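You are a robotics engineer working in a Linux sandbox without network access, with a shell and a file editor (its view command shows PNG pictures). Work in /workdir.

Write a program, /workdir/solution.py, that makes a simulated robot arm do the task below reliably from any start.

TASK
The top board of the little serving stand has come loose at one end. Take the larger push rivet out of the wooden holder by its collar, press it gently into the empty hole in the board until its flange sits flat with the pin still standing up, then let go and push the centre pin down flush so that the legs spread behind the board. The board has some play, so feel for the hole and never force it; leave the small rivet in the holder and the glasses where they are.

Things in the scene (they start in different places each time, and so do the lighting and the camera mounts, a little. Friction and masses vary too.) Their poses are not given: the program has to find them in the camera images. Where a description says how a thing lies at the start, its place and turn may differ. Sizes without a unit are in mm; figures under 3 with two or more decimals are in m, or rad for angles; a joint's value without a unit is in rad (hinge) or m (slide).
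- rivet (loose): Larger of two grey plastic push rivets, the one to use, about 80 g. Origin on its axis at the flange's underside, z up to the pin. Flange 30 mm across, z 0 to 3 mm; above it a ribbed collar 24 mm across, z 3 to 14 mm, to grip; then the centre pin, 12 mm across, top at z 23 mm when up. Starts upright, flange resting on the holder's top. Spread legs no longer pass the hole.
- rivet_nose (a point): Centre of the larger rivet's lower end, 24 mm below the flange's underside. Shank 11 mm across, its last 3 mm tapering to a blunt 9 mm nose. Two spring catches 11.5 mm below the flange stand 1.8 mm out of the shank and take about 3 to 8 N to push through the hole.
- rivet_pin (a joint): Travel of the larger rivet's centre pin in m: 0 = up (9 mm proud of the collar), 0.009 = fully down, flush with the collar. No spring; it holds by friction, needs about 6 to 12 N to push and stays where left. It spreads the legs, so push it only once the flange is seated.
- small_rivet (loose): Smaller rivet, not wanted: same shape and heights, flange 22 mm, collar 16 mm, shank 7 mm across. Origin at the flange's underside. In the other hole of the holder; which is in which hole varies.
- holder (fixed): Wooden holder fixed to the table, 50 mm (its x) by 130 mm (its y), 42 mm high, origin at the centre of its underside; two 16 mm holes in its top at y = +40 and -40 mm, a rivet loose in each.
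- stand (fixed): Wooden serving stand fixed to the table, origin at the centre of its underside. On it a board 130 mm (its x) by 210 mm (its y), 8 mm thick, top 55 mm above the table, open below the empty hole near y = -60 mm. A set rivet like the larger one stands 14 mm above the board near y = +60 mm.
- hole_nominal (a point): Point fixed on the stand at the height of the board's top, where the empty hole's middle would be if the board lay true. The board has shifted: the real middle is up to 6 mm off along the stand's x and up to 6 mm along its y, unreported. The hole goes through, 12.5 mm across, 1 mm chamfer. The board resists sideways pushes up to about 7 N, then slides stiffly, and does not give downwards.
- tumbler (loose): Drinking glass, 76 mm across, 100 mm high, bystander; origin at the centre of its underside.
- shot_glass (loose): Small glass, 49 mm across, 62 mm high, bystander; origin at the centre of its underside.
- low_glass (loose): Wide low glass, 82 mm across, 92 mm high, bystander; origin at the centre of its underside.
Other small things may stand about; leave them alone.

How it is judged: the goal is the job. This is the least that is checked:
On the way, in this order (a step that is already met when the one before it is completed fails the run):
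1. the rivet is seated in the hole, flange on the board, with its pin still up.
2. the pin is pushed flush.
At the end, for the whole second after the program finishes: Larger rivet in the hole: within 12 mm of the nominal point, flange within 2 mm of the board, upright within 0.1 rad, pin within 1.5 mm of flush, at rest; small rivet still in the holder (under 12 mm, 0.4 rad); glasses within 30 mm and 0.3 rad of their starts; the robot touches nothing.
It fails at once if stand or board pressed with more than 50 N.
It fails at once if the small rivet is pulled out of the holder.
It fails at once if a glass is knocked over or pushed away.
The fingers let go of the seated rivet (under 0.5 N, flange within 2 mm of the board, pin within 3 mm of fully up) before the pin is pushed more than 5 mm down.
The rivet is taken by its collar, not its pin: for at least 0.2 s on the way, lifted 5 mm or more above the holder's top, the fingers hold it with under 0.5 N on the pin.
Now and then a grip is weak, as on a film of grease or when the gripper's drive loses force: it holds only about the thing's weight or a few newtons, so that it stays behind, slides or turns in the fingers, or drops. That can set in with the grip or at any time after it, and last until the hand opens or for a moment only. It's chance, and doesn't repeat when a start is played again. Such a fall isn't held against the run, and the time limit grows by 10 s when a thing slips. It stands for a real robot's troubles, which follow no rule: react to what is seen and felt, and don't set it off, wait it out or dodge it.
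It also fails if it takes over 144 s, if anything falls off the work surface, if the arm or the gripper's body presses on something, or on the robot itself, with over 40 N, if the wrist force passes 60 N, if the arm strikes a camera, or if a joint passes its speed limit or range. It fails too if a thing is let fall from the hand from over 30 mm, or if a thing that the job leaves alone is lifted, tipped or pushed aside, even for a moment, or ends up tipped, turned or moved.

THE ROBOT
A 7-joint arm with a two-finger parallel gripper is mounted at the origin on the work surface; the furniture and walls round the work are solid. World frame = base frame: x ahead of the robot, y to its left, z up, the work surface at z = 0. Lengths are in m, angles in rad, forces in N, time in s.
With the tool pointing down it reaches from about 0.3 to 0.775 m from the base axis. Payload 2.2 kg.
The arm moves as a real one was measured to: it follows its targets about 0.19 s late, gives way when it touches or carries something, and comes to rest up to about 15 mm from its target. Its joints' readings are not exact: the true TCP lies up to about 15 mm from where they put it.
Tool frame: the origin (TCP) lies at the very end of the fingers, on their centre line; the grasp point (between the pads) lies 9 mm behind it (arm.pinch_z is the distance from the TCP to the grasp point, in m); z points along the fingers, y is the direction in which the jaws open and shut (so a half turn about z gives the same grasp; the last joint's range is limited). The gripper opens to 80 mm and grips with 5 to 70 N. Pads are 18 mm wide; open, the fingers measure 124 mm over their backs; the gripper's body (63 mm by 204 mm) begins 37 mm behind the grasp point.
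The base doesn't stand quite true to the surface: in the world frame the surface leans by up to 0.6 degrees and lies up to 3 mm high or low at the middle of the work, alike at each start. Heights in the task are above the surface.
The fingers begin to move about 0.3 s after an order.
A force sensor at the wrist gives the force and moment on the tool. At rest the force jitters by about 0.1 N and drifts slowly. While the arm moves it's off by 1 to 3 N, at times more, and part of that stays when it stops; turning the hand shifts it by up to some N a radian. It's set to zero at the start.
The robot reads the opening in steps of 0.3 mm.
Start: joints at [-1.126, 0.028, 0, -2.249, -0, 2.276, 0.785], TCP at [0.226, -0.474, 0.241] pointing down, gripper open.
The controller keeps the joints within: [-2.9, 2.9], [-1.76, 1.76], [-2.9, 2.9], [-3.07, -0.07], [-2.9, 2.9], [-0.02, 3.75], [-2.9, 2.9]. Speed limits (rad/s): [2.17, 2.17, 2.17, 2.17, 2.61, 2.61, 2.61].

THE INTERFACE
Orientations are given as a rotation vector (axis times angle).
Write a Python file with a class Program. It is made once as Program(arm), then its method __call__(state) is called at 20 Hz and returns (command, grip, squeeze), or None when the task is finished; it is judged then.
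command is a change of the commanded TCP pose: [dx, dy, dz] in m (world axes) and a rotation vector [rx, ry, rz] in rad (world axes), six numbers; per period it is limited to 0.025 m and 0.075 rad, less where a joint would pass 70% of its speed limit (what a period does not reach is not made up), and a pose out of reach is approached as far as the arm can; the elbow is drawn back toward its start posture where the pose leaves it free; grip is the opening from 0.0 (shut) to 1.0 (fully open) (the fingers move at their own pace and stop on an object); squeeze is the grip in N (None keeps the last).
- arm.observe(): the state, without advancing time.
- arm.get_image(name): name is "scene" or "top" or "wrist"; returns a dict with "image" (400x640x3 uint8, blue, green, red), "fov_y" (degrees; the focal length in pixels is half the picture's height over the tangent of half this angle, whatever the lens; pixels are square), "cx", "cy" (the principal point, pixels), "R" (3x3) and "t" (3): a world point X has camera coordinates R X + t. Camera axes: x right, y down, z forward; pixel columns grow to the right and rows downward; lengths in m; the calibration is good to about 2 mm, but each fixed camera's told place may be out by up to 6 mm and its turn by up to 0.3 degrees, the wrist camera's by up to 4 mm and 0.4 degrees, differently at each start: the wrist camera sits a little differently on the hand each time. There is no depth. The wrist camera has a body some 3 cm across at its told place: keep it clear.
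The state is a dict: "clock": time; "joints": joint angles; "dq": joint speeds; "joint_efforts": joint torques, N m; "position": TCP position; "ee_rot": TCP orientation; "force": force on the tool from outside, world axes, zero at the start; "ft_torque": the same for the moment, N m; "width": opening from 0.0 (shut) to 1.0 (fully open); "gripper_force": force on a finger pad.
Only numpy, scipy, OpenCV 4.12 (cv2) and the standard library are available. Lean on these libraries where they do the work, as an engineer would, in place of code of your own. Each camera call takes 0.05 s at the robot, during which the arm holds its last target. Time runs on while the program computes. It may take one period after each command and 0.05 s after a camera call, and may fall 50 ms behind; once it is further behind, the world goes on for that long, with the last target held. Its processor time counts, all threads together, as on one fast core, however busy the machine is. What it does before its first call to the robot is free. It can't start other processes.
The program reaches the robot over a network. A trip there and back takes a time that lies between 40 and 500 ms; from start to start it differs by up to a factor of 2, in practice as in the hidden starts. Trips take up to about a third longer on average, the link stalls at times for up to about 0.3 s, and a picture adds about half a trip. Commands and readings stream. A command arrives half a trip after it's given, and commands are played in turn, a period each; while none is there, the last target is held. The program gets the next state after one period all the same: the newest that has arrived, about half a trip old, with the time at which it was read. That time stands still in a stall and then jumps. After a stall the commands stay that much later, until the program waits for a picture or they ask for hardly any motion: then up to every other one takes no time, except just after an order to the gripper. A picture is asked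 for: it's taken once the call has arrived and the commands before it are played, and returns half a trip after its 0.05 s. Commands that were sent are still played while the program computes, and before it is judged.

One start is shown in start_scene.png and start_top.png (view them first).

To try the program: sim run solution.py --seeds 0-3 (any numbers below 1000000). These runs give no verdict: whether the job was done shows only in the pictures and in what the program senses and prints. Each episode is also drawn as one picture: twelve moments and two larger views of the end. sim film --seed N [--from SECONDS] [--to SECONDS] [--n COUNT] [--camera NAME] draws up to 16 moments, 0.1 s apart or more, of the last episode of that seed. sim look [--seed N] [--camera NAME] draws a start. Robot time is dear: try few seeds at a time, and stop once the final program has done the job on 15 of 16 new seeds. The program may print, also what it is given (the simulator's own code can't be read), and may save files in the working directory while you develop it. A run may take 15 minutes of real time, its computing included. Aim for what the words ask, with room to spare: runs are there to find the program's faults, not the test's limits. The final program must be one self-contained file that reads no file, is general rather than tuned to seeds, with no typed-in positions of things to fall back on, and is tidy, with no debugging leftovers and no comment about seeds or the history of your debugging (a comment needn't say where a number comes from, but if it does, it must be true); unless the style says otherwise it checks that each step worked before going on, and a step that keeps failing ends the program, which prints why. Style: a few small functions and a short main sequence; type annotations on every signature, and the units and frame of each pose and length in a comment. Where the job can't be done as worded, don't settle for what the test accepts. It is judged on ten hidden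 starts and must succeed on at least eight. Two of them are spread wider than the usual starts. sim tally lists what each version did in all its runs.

View /workdir/start_scene.png

View /workdir/start_top.png

```bash
cd /workdir; ls -la; sim --help; sim run --help; sim look --help; sim film --help; nproc; python3 -V
```

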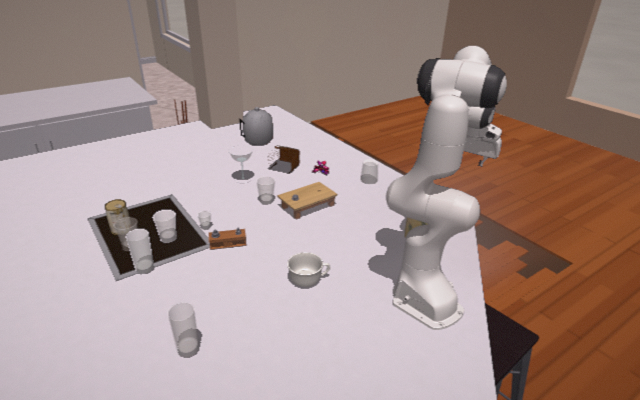

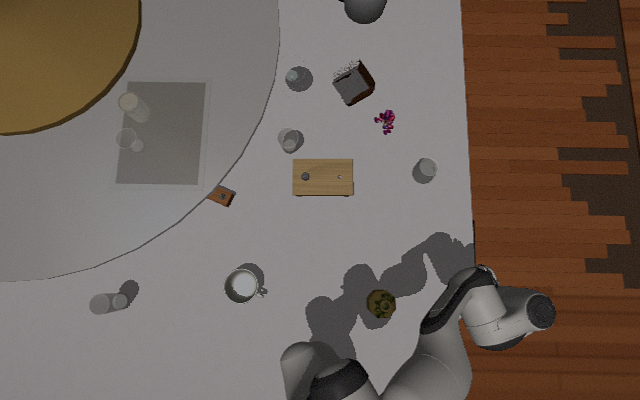

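```text
total 752
drwxr-xr-x  3 agent agent   4096 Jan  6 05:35 .
drwxr-xr-x 23 root  root    4096 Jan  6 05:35 ..
drwxr-xr-x  2 agent agent   4096 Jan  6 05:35 pics
-rw-r--r--  1 agent agent 351764 Jan  1  1970 start_scene.png
-rw-r--r--  1 agent agent 402316 Jan  1  1970 start_top.png
usage: sim [-h] {run,look,film,tally} ...

positional arguments:
  {run,look,film,tally}

options:
  -h, --help            show this help message and exit
usage: sim run [-h] [--seeds SEEDS] [--film] program

positional arguments:
  program

options:
  -h, --help     show this help message and exit
  --seeds SEEDS
  --film
usage: sim look [-h] [--seed SEED] [--camera CAMERA]

options:
  -h, --help       show this help message and exit
  --seed SEED
  --camera CAMERA
usage: sim film [-h] [--seed SEED] [--from START] [--to STOP] [--n N]
                [--camera CAMERA]

options:
  -h, --help       show this help message and exit
  --seed SEED
  --from START
  --to STOP
  --n N
  --camera CAMERA
4
Python 3.13.15
```

```bash
cd /workdir; for s in 1 2 3 4 5 6; do for c in scene top; do sim look --seed $s --camera $c; done; done; sim look --seed 1 --camera wrist; ls pics; sim tally
```

```text
picture: /workdir/pics/look_1.png
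picture: /workdir/pics/look_2.png
picture: /workdir/pics/look_3.png
picture: /workdir/pics/look_4.png
picture: /workdir/pics/look_5.png
picture: /workdir/pics/look_6.png
picture: /workdir/pics/look_7.png
picture: /workdir/pics/look_8.png
picture: /workdir/pics/look_9.png
picture: /workdir/pics/look_10.png
picture: /workdir/pics/look_11.png
picture: /workdir/pics/look_12.png
picture: /workdir/pics/look_13.png
look_1.png
look_10.png
look_11.png
look_12.png
look_13.png
look_2.png
look_3.png
look_4.png
look_5.png
look_6.png
look_7.png
look_8.png
look_9.png
no runs yet
```

```bash
cd /workdir; python3 -c "
import cv2,numpy as np
im=[cv2.imread(f'pics/look_{i}.png') for i in range(1,14)]
print(im[0].shape)
cv2.imwrite('m1.png',np.vstack([np.hstack(im[2*i:2*i+2]) for i in range(3)]))
cv2.imwrite('m2.png',np.vstack([np.hstack(im[2*i:2*i+2]) for i in range(3,6)]))
"
```

View /workdir/m1.png

View /workdir/m2.png

View /workdir/pics/look_13.png

```text
(400, 640, 3)
```

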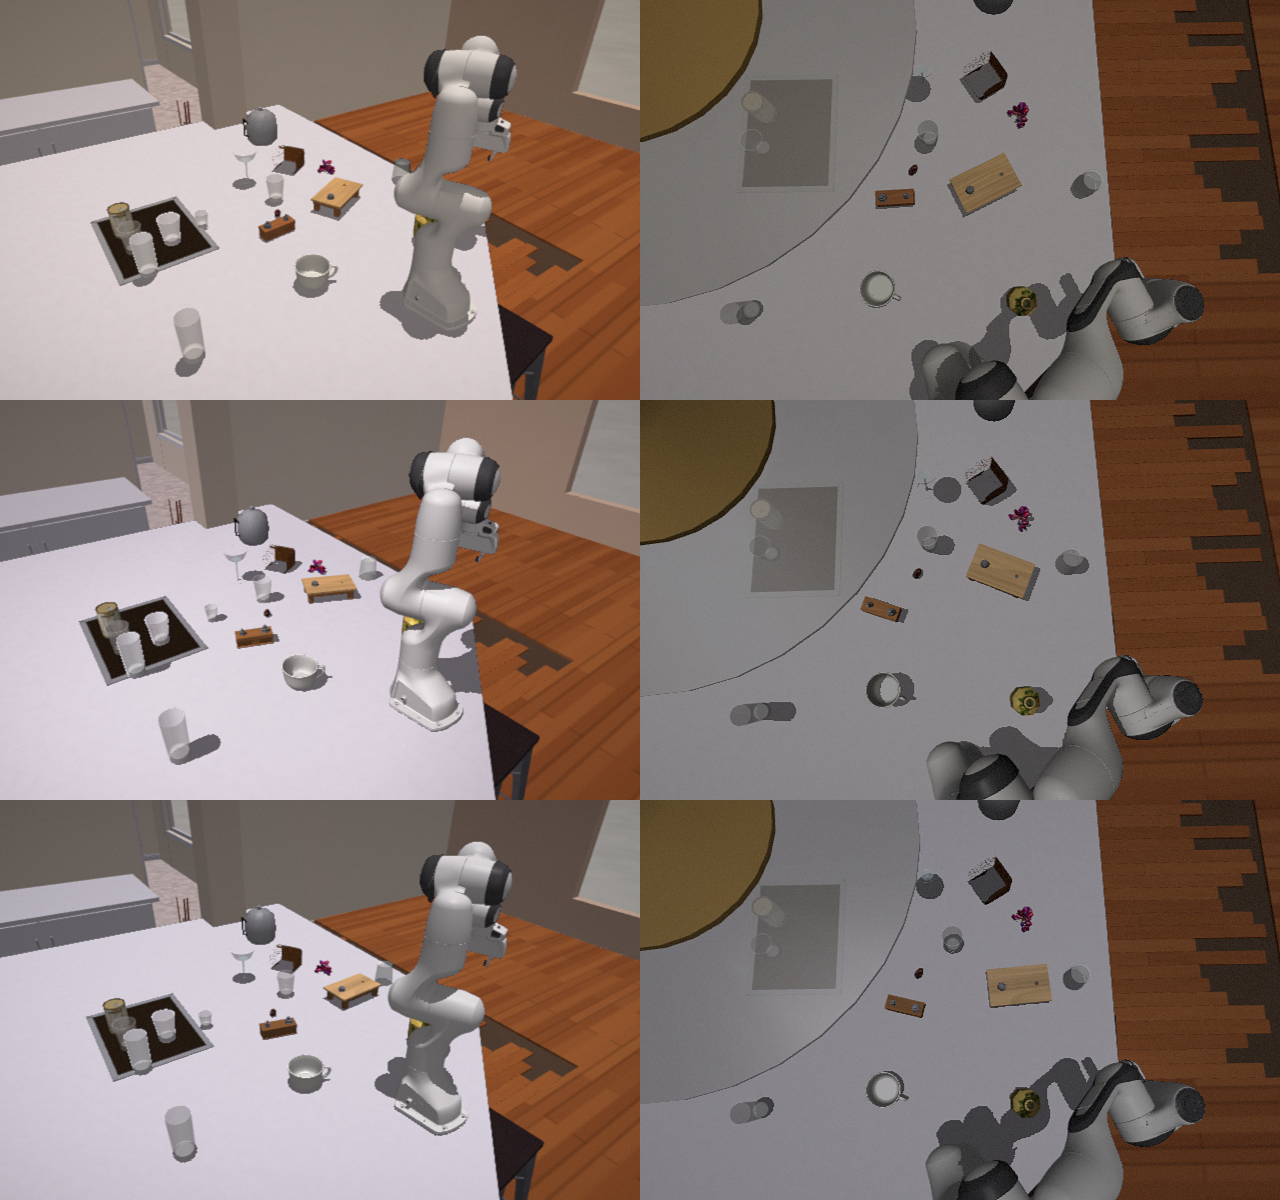

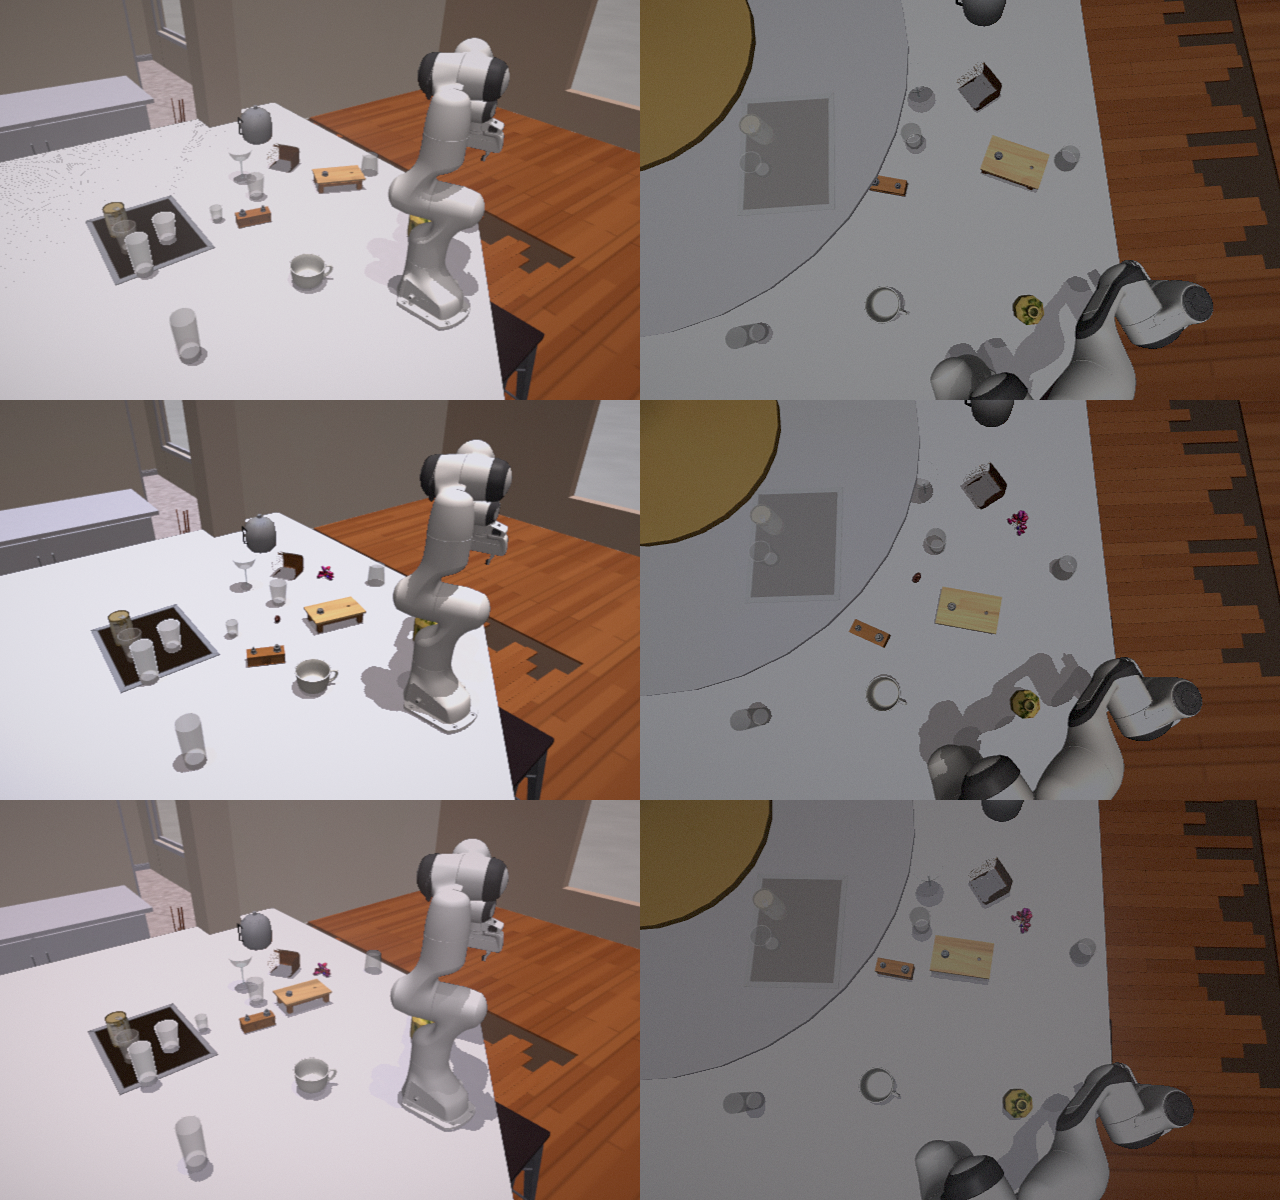

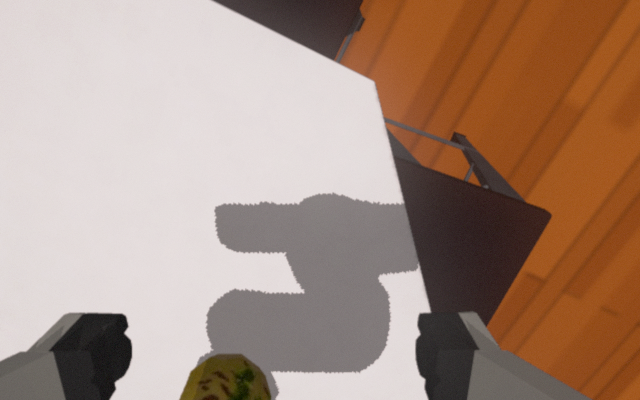

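```bash
cd /workdir; mkdir -p d; cat > ex1.py <<'E'
import numpy as np, cv2, pickle
from scipy.spatial.transform import Rotation as Rot
np.set_printoptions(precision=4,suppress=True,linewidth=200)
class Program:
    def __init__(s,arm):
        s.arm=arm; s.st=arm.observe(); print(s.st, arm.pinch_z, [a for a in dir(arm) if a[0]!='_'])
        s.p=np.array(s.st['position']); s.R=Rot.from_rotvec(s.st['ee_rot']); s.g=1.
        s.log=[]; s.ims=[]
        s.gen=s.main()
    def snap(s,n):
        im=s.arm.get_image(n); st=s.arm.observe(); s.ims.append((n,im,st))
        R=Rot.from_rotvec(st['ee_rot']).as_matrix(); C=-im['R'].T@im['t']
        print(n,st['clock'],im['fov_y'],im['cx'],im['cy'],C,list(im.keys()))
        if n=='wrist': print('tool C',R.T@(C-st['position']),'\n',R.T@im['R'].T,'err',st['position']-s.p, (Rot.from_matrix(R)*s.R.inv()).as_rotvec(),st['force'])
        cv2.imwrite(f'd/e{len(s.ims)}.png',im['image'])
    def move(s,p,R,T,w=20):
        n=int(T*20); p0=s.p.copy(); R0=s.R; rv=(R*R0.inv()).as_rotvec(); a0=0
        for i in range(1,n+1):
            u=i/n; a=u*u*(3-2*u)
            s.p=p0+a*(np.array(p)-p0)
            yield np.r_[(a-a0)*(np.array(p)-p0),(a-a0)*rv]
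            a0=a
        s.R=R
        for i in range(w): yield np.zeros(6)
    def main(s):
        for n in ('scene','top','wrist'): s.snap(n)
        D=Rot.from_rotvec([np.pi,0,0])
        yield from s.move([.45,-.1,.28],D,3)
        s.snap('wrist');s.snap('top');s.snap('scene')
        yield from s.move([.5,-.15,.16],D,1.5)
        s.snap('wrist')
        yield from s.move([.5,.1,.16],D,2)
        s.snap('wrist')
        s.g=0
        for i in range(40): yield np.zeros(6)
        s.snap('wrist')
        s.g=.3
        for i in range(30): yield np.zeros(6)
        s.snap('wrist')
        for ax in range(3):
          for sg in (1,-1):
            d=np.zeros(3); d[ax]=.008*sg
            yield from s.move(s.p+d,D,2,20)
        pickle.dump((s.log,s.ims),open('d/ex1.pkl','wb'))
    def __call__(s,st):
        s.st=st; s.log.append((st,s.p.copy()))
        c=next(s.gen,None)
        return None if c is None else (c,s.g,20)
E
sim run ex1.py --seeds 1
```

```text
seed 1: ran (40.61 s)
  peaks (forces smoothed over 0.04 s; joint_speed as a share of its limit): {'wrist_N': 0.55, 'joint_speed': 0.16}
  printed:
    {'clock': 0.0, 'joints': array([-1.126 ,  0.0267,  0.0001, -2.2481,  0.    ,  2.2765,  0.7854]), 'dq': array([-0.0025,  0.0002,  0.0031,  0.002 ,  0.0017,  0.0019,  0.0016]), 'joint_efforts': array([ -0.2643, -28.8563,  -0.2055,  20.6831,   0.4822,   2.2101,  -0.0338]), 'position': array([ 0.2261, -0.4742,  0.242 ]), 'ee_rot': array([ 2.656 , -1.6762,  0.0022]), 'force': array([0., 0., 0.]), 'ft_torque': array([ 0.0028, -0.0065,  0.0019]), 'gripper_force': 0.0, 'width': 0.9994285714285716} 0.0088 ['PlanningError', 'get_image', 'observe', 'pinch_z']
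    scene 0.525 48.55873901027572 316.98681352079717 200.42944243578512 [-0.6493  0.8495  0.94  ] ['image', 'fov_y', 'cx', 'cy', 'R', 't']
    top 1.25 54.03354562076785 318.78727734168615 198.56578939933493 [ 0.2958 -0.0045  1.3438] ['image', 'fov_y', 'cx', 'cy', 'R', 't']
    wrist 2.0833 54.08108051594095 314.81103988378425 197.91066237833726 [ 0.2485 -0.5411  0.334 ] ['image', 'fov_y', 'cx', 'cy', 'R', 't']
    tool C [ 0.0702  0.0085 -0.0919] 
     [[-0.0002 -0.9468 -0.3219]
     [ 1.      0.     -0.0006]
     [ 0.0005 -0.3219  0.9468]] err [-0. -0.  0.] [-0. -0.  0.] [0.0614 0.2089 0.0731]
    wrist 6.925 54.08108051594095 314.81103988378425 197.91066237833726 [ 0.5186 -0.1086  0.3722] ['image', 'fov_y', 'cx', 'cy', 'R', 't']
    tool C [ 0.0701  0.0087 -0.092 ] 
     [[-0.0007 -0.9466 -0.3224]
     [ 1.     -0.0014  0.0019]
     [-0.0023 -0.3224  0.9466]] err [ 0.0005  0.0008 -0.0012] [-0.0003 -0.0207 -0.0102] [0.3568 1.171  0.0558]
    top 7.725 54.03354562076785 318.78727734168615 198.56578939933493 [ 0.2958 -0.0045  1.3438] ['image', 'fov_y', 'cx', 'cy', 'R', 't']
    scene 8.55 48.55873901027572 316.98681352079717 200.42944243578512 [-0.6493  0.8495  0.94  ] ['image', 'fov_y', 'cx', 'cy', 'R', 't']
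    wrist 11.8833 54.08108051594095 314.81103988378425 197.91066237833726 [ 0.5673 -0.158   0.2526] ['image', 'fov_y', 'cx', 'cy', 'R', 't']
    tool C [ 0.0701  0.0086 -0.0919] 
     [[-0.0005 -0.9468 -0.3218]
     [ 1.     -0.0001 -0.0011]
     [ 0.001  -0.3218  0.9468]] err [-0.0035  0.0024  0.0013] [ 0.0086  0.0087 -0.0147] [ 0.5555  1.0209 -0.1433]
    wrist 15.7333 54.08108051594095 314.81103988378425 197.91066237833726 [0.5693 0.09   0.2494] ['image', 'fov_y', 'cx', 'cy', 'R', 't']
    tool C [ 0.0701  0.0086 -0.0919] 
     [[-0.0005 -0.9467 -0.3221]
     [ 1.      0.0001 -0.0017]
     [ 0.0016 -0.3221  0.9467]] err [-0.0022 -0.0016 -0.0014] [0.0036 0.0152 0.0074] [ 0.5021  1.1323 -0.1302]
    wrist 18.4917 54.08108051594095 314.81103988378425 197.91066237833726 [0.5696 0.0899 0.2494] ['image', 'fov_y', 'cx', 'cy', 'R', 't']
    tool C [ 0.0702  0.0085 -0.0919] 
     [[-0.0003 -0.9467 -0.322 ]
     [ 1.      0.     -0.0011]
     [ 0.001  -0.322   0.9467]] err [-0.0019 -0.0025 -0.0016] [-0.0044  0.0139  0.0082] [0.1604 1.1135 0.1732]
    wrist 20.775 54.08108051594095 314.81103988378425 197.91066237833726 [0.5696 0.0899 0.2494] ['image', 'fov_y', 'cx', 'cy', 'R', 't']
    tool C [ 0.0701  0.0085 -0.0919] 
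     [[-0.0002 -0.9467 -0.322 ]
     [ 1.      0.     -0.0008]
     [ 0.0008 -0.322   0.9467]] err [-0.0018 -0.0029 -0.0016] [-0.0075  0.0133  0.0086] [0.2581 0.9081 0.1008]
seed 1 drawn, picture: /workdir/pics/film_1_1.png
1 run
```

```bash
cd /workdir; python3 -c "
import cv2,numpy as np,pickle
im=[cv2.imread(f'd/e{i}.png') for i in (4,5,7,8,9,10)]
cv2.imwrite('m1.png',np.vstack([np.hstack(im[2*i:2*i+2]) for i in range(3)]))
log,ims=pickle.load(open('d/ex1.pkl','rb'))
np.set_printoptions(precision=2,suppress=True,linewidth=200)
for st,p in log[-380::5]: print(round(st['clock'],2),p*1e3,(st['position']-p)*1e3,st['force'],st['ee_rot']*100)
"; python3 -c "import matplotlib"
```

View /workdir/m1.png

```text
19.07 [500. 100. 160.] [-1.91 -2.57 -1.61] [0.32 1.05 0.21] [313.7    1.29  -2.17]
19.33 [500. 100. 160.] [-1.89 -2.66 -1.61] [0.18 0.94 0.18] [313.67   1.28  -2.16]
19.58 [500. 100. 160.] [-1.88 -2.7  -1.62] [0.38 0.97 0.13] [313.61   1.3   -2.14]
19.74 [500. 100. 160.] [-1.87 -2.73 -1.63] [0.16 0.81 0.22] [313.58   1.31  -2.14]
20.82 [500.01 100.   160.  ] [-1.84 -2.89 -1.65] [0.3  0.99 0.15] [313.39   1.35  -2.08]
21.12 [500.49 100.   160.  ] [-2.3  -2.91 -1.65] [0.28 0.85 0.04] [313.39   1.34  -2.08]
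21.37 [501.48 100.   160.  ] [-3.3  -2.91 -1.65] [0.53 0.9  0.04] [313.39   1.34  -2.08]
21.59 [502.82 100.   160.  ] [-4.59 -2.95 -1.63] [0.42 0.86 0.14] [313.38   1.33  -2.07]
21.88 [504.3 100.  160. ] [-5.6  -3.01 -1.27] [0.37 0.77 0.08] [313.36   1.31  -1.91]
22.09 [505.75 100.   160.  ] [-6.36 -3.07 -0.74] [0.31 1.   0.08] [313.36   1.27  -1.69]
22.37 [506.97 100.   160.  ] [-6.54 -3.15  0.07] [0.32 1.05 0.08] [313.37   1.2   -1.35]
22.62 [507.78 100.   160.  ] [-6.21 -3.23  0.96] [0.05 0.91 0.18] [313.38   1.12  -0.99]
22.88 [508. 100. 160.] [-5.36 -3.29  1.74] [0.51 1.21 0.29] [313.39   1.05  -0.66]
23.12 [508. 100. 160.] [-4.25 -3.29  1.85] [0.23 1.18 0.17] [313.4    1.    -0.51]
23.33 [508. 100. 160.] [-3.51 -3.27  1.71] [0.3  1.24 0.4 ] [313.39   0.97  -0.46]
23.62 [508. 100. 160.] [-3.13 -3.25  1.6 ] [0.44 1.13 0.35] [313.37   0.96  -0.44]
23.86 [507.99 100.   160.  ] [-3.1  -3.25  1.6 ] [0.26 1.29 0.2 ] [313.36   0.97  -0.44]
24.11 [507.51 100.   160.  ] [-2.62 -3.28  1.6 ] [0.48 1.29 0.02] [313.34   0.97  -0.43]
24.36 [506.52 100.   160.  ] [-1.62 -3.29  1.6 ] [0.54 1.14 0.09] [313.32   0.97  -0.43]
24.62 [505.18 100.   160.  ] [-0.29 -3.29  1.6 ] [0.32 1.41 0.06] [313.31   0.98  -0.43]
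24.88 [503.7 100.  160. ] [ 1.17 -3.21  1.59] [0.39 1.2  0.08] [313.3    1.01  -0.42]
25.11 [502.25 100.   160.  ] [ 2.59 -3.04  1.59] [0.6  1.16 0.17] [313.29   1.07  -0.42]
25.37 [501.03 100.   160.  ] [ 3.77 -2.82  1.59] [0.4  1.09 0.14] [313.29   1.14  -0.42]
25.56 [500.22 100.   160.  ] [ 4.54 -2.64  1.59] [0.59 1.13 0.12] [313.28   1.2   -0.42]
25.86 [500. 100. 160.] [ 4.71 -2.34  1.59] [0.47 1.23 0.02] [313.27   1.29  -0.42]
26.12 [500. 100. 160.] [ 4.34 -2.2   1.32] [0.63 1.31 0.03] [313.25   1.36  -0.52]
26.38 [500. 100. 160.] [ 3.76 -2.2   0.85] [0.42 1.16 0.13] [313.22   1.4   -0.7 ]
26.59 [500. 100. 160.] [ 3.64 -2.21  0.75] [0.5  1.19 0.05] [313.21   1.41  -0.74]
26.8 [500.   100.01 160.  ] [ 3.65 -2.23  0.76] [0.42 0.92 0.06] [313.2    1.41  -0.74]
27.12 [500.   100.49 160.  ] [ 3.64 -2.72  0.75] [0.69 1.18 0.07] [313.2    1.41  -0.74]
27.38 [500.   101.48 160.  ] [ 3.64 -3.71  0.75] [ 0.55  0.99 -0.1 ] [313.19   1.41  -0.74]
27.62 [500.   102.82 160.  ] [ 3.63 -4.99  0.75] [0.74 1.03 0.02] [313.19   1.43  -0.74]
27.85 [500.  104.3 160. ] [ 3.56 -6.1   0.75] [0.43 1.26 0.04] [313.19   1.55  -0.73]
28.12 [500.   105.75 160.  ] [ 3.38 -6.6   0.76] [ 0.7   0.98 -0.04] [313.19   1.84  -0.73]
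28.35 [500.   106.97 160.  ] [ 3.18 -6.81  0.75] [0.8  0.97 0.  ] [313.18   2.15  -0.73]
28.54 [500.   107.78 160.  ] [ 2.99 -6.7   0.75] [0.58 0.47 0.05] [313.18   2.44  -0.73]
28.88 [500. 108. 160.] [ 2.67 -5.31  0.75] [ 0.53  0.95 -0.16] [313.18   2.83  -0.73]
29.12 [500. 108. 160.] [ 2.45 -4.26  0.75] [ 0.73  1.22 -0.15] [313.17   2.85  -0.72]
29.38 [500. 108. 160.] [ 2.29 -3.48  0.75] [0.5  1.34 0.01] [313.17   2.86  -0.72]
29.57 [500. 108. 160.] [ 2.25 -3.3   0.75] [0.66 1.11 0.14] [313.17   2.87  -0.72]
29.87 [500.   107.99 160.  ] [ 2.24 -3.26  0.75] [0.54 1.1  0.09] [313.17   2.87  -0.72]
30.11 [500.   107.51 160.  ] [ 2.24 -2.74  0.76] [0.38 0.97 0.17] [313.17   2.89  -0.72]
30.32 [500.   106.52 160.  ] [ 2.23 -1.69  0.75] [ 0.54  1.18 -0.16] [313.17   2.89  -0.72]
30.58 [500.   105.18 160.  ] [ 2.22 -0.33  0.75] [0.66 1.22 0.24] [313.17   2.9   -0.72]
30.85 [500.  103.7 160. ] [2.33 0.62 0.75] [0.44 1.06 0.05] [313.16   2.74  -0.72]
31.11 [500.   102.25 160.  ] [2.51 1.17 0.75] [ 0.58  1.2  -0.25] [313.14   2.48  -0.71]
31.36 [500.   101.03 160.  ] [2.72 1.37 0.75] [0.42 0.9  0.11] [313.11   2.17  -0.71]
31.62 [500.   100.22 160.  ] [2.94 1.1  0.75] [ 0.31  1.13 -0.07] [313.09   1.85  -0.7 ]
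31.88 [500. 100. 160.] [3.13 0.4  0.75] [0.08 1.17 0.13] [313.06   1.58  -0.69]
32.08 [500. 100. 160.] [ 3.26 -0.31  0.75] [ 0.32  1.1  -0.1 ] [313.05   1.37  -0.69]
32.37 [500. 100. 160.] [ 3.4  -0.99  0.75] [ 0.36  1.1  -0.16] [313.03   1.16  -0.68]
32.62 [500. 100. 160.] [ 3.41 -1.05  0.74] [0.19 1.13 0.04] [313.03   1.15  -0.68]
32.83 [500.   100.   160.01] [ 3.41 -1.05  0.73] [0.16 1.18 0.01] [313.03   1.15  -0.68]
33.12 [500.   100.   160.49] [ 3.41 -1.05  0.26] [0.13 1.2  0.14] [313.03   1.15  -0.68]
33.33 [500.   100.   161.48] [ 3.41 -1.05 -0.74] [0.15 1.14 0.19] [313.03   1.15  -0.68]
33.55 [500.   100.   162.82] [ 3.41 -1.05 -2.07] [0.38 1.32 0.19] [313.03   1.15  -0.68]
33.87 [500.  100.  164.3] [ 3.41 -1.05 -3.55] [ 0.18  1.08 -0.05] [313.03   1.14  -0.68]
34.12 [500.   100.   165.75] [ 3.41 -1.05 -5.  ] [0.2  0.98 0.07] [313.03   1.14  -0.68]
34.36 [500.   100.   166.97] [ 3.41 -1.05 -6.22] [0.09 1.08 0.13] [313.03   1.15  -0.68]
34.59 [500.   100.   167.78] [ 3.42 -1.05 -7.03] [0.33 1.04 0.19] [313.03   1.15  -0.68]
34.81 [500. 100. 168.] [ 3.5  -1.03 -6.98] [0.46 1.21 0.06] [313.04   1.15  -0.6 ]
35.08 [500. 100. 168.] [ 3.91 -0.95 -5.73] [0.4  0.93 0.07] [313.08   1.14  -0.23]
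35.38 [500. 100. 168.] [ 4.2  -0.9  -4.85] [0.51 1.12 0.18] [313.12   1.14   0.03]
35.62 [500. 100. 168.] [ 4.24 -0.89 -4.73] [0.19 1.02 0.31] [313.12   1.14   0.07]
35.85 [500.   100.   167.99] [ 4.24 -0.89 -4.71] [0.32 1.13 0.01] [313.12   1.14   0.07]
36.12 [500.   100.   167.51] [ 4.24 -0.89 -4.24] [0.06 1.13 0.34] [313.12   1.14   0.07]
36.38 [500.   100.   166.52] [ 4.24 -0.89 -3.25] [0.16 1.07 0.44] [313.12   1.14   0.07]
36.61 [500.   100.   165.18] [ 4.24 -0.89 -1.91] [-0.17  1.03  0.27] [313.12   1.14   0.07]
36.84 [500.  100.  163.7] [ 4.24 -0.89 -0.43] [0.17 1.11 0.3 ] [313.12   1.14   0.07]
37.1 [500.   100.   162.25] [ 4.24 -0.89  1.02] [0.35 1.02 0.4 ] [313.12   1.14   0.07]
37.38 [500.   100.   161.03] [ 4.24 -0.89  2.24] [0.3  1.06 0.14] [313.12   1.14   0.07]
37.62 [500.   100.   160.22] [ 4.23 -0.89  3.05] [0.37 1.1  0.18] [313.12   1.14   0.07]
37.88 [500. 100. 160.] [ 3.78 -0.98  2.89] [0.15 0.91 0.03] [313.1    1.14  -0.08]
38.08 [500. 100. 160.] [ 3.26 -1.08  2.45] [0.29 1.15 0.21] [313.08   1.14  -0.25]
38.35 [500. 100. 160.] [ 2.79 -1.18  2.06] [0.62 0.98 0.11] [313.06   1.14  -0.41]
38.6 [500. 100. 160.] [ 2.71 -1.19  1.99] [0.48 1.12 0.19] [313.06   1.15  -0.43]
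Traceback (most recent call last):
  File "<string>", line 1, in <module>
    import matplotlib
ModuleNotFoundError: No module named 'matplotlib'
```

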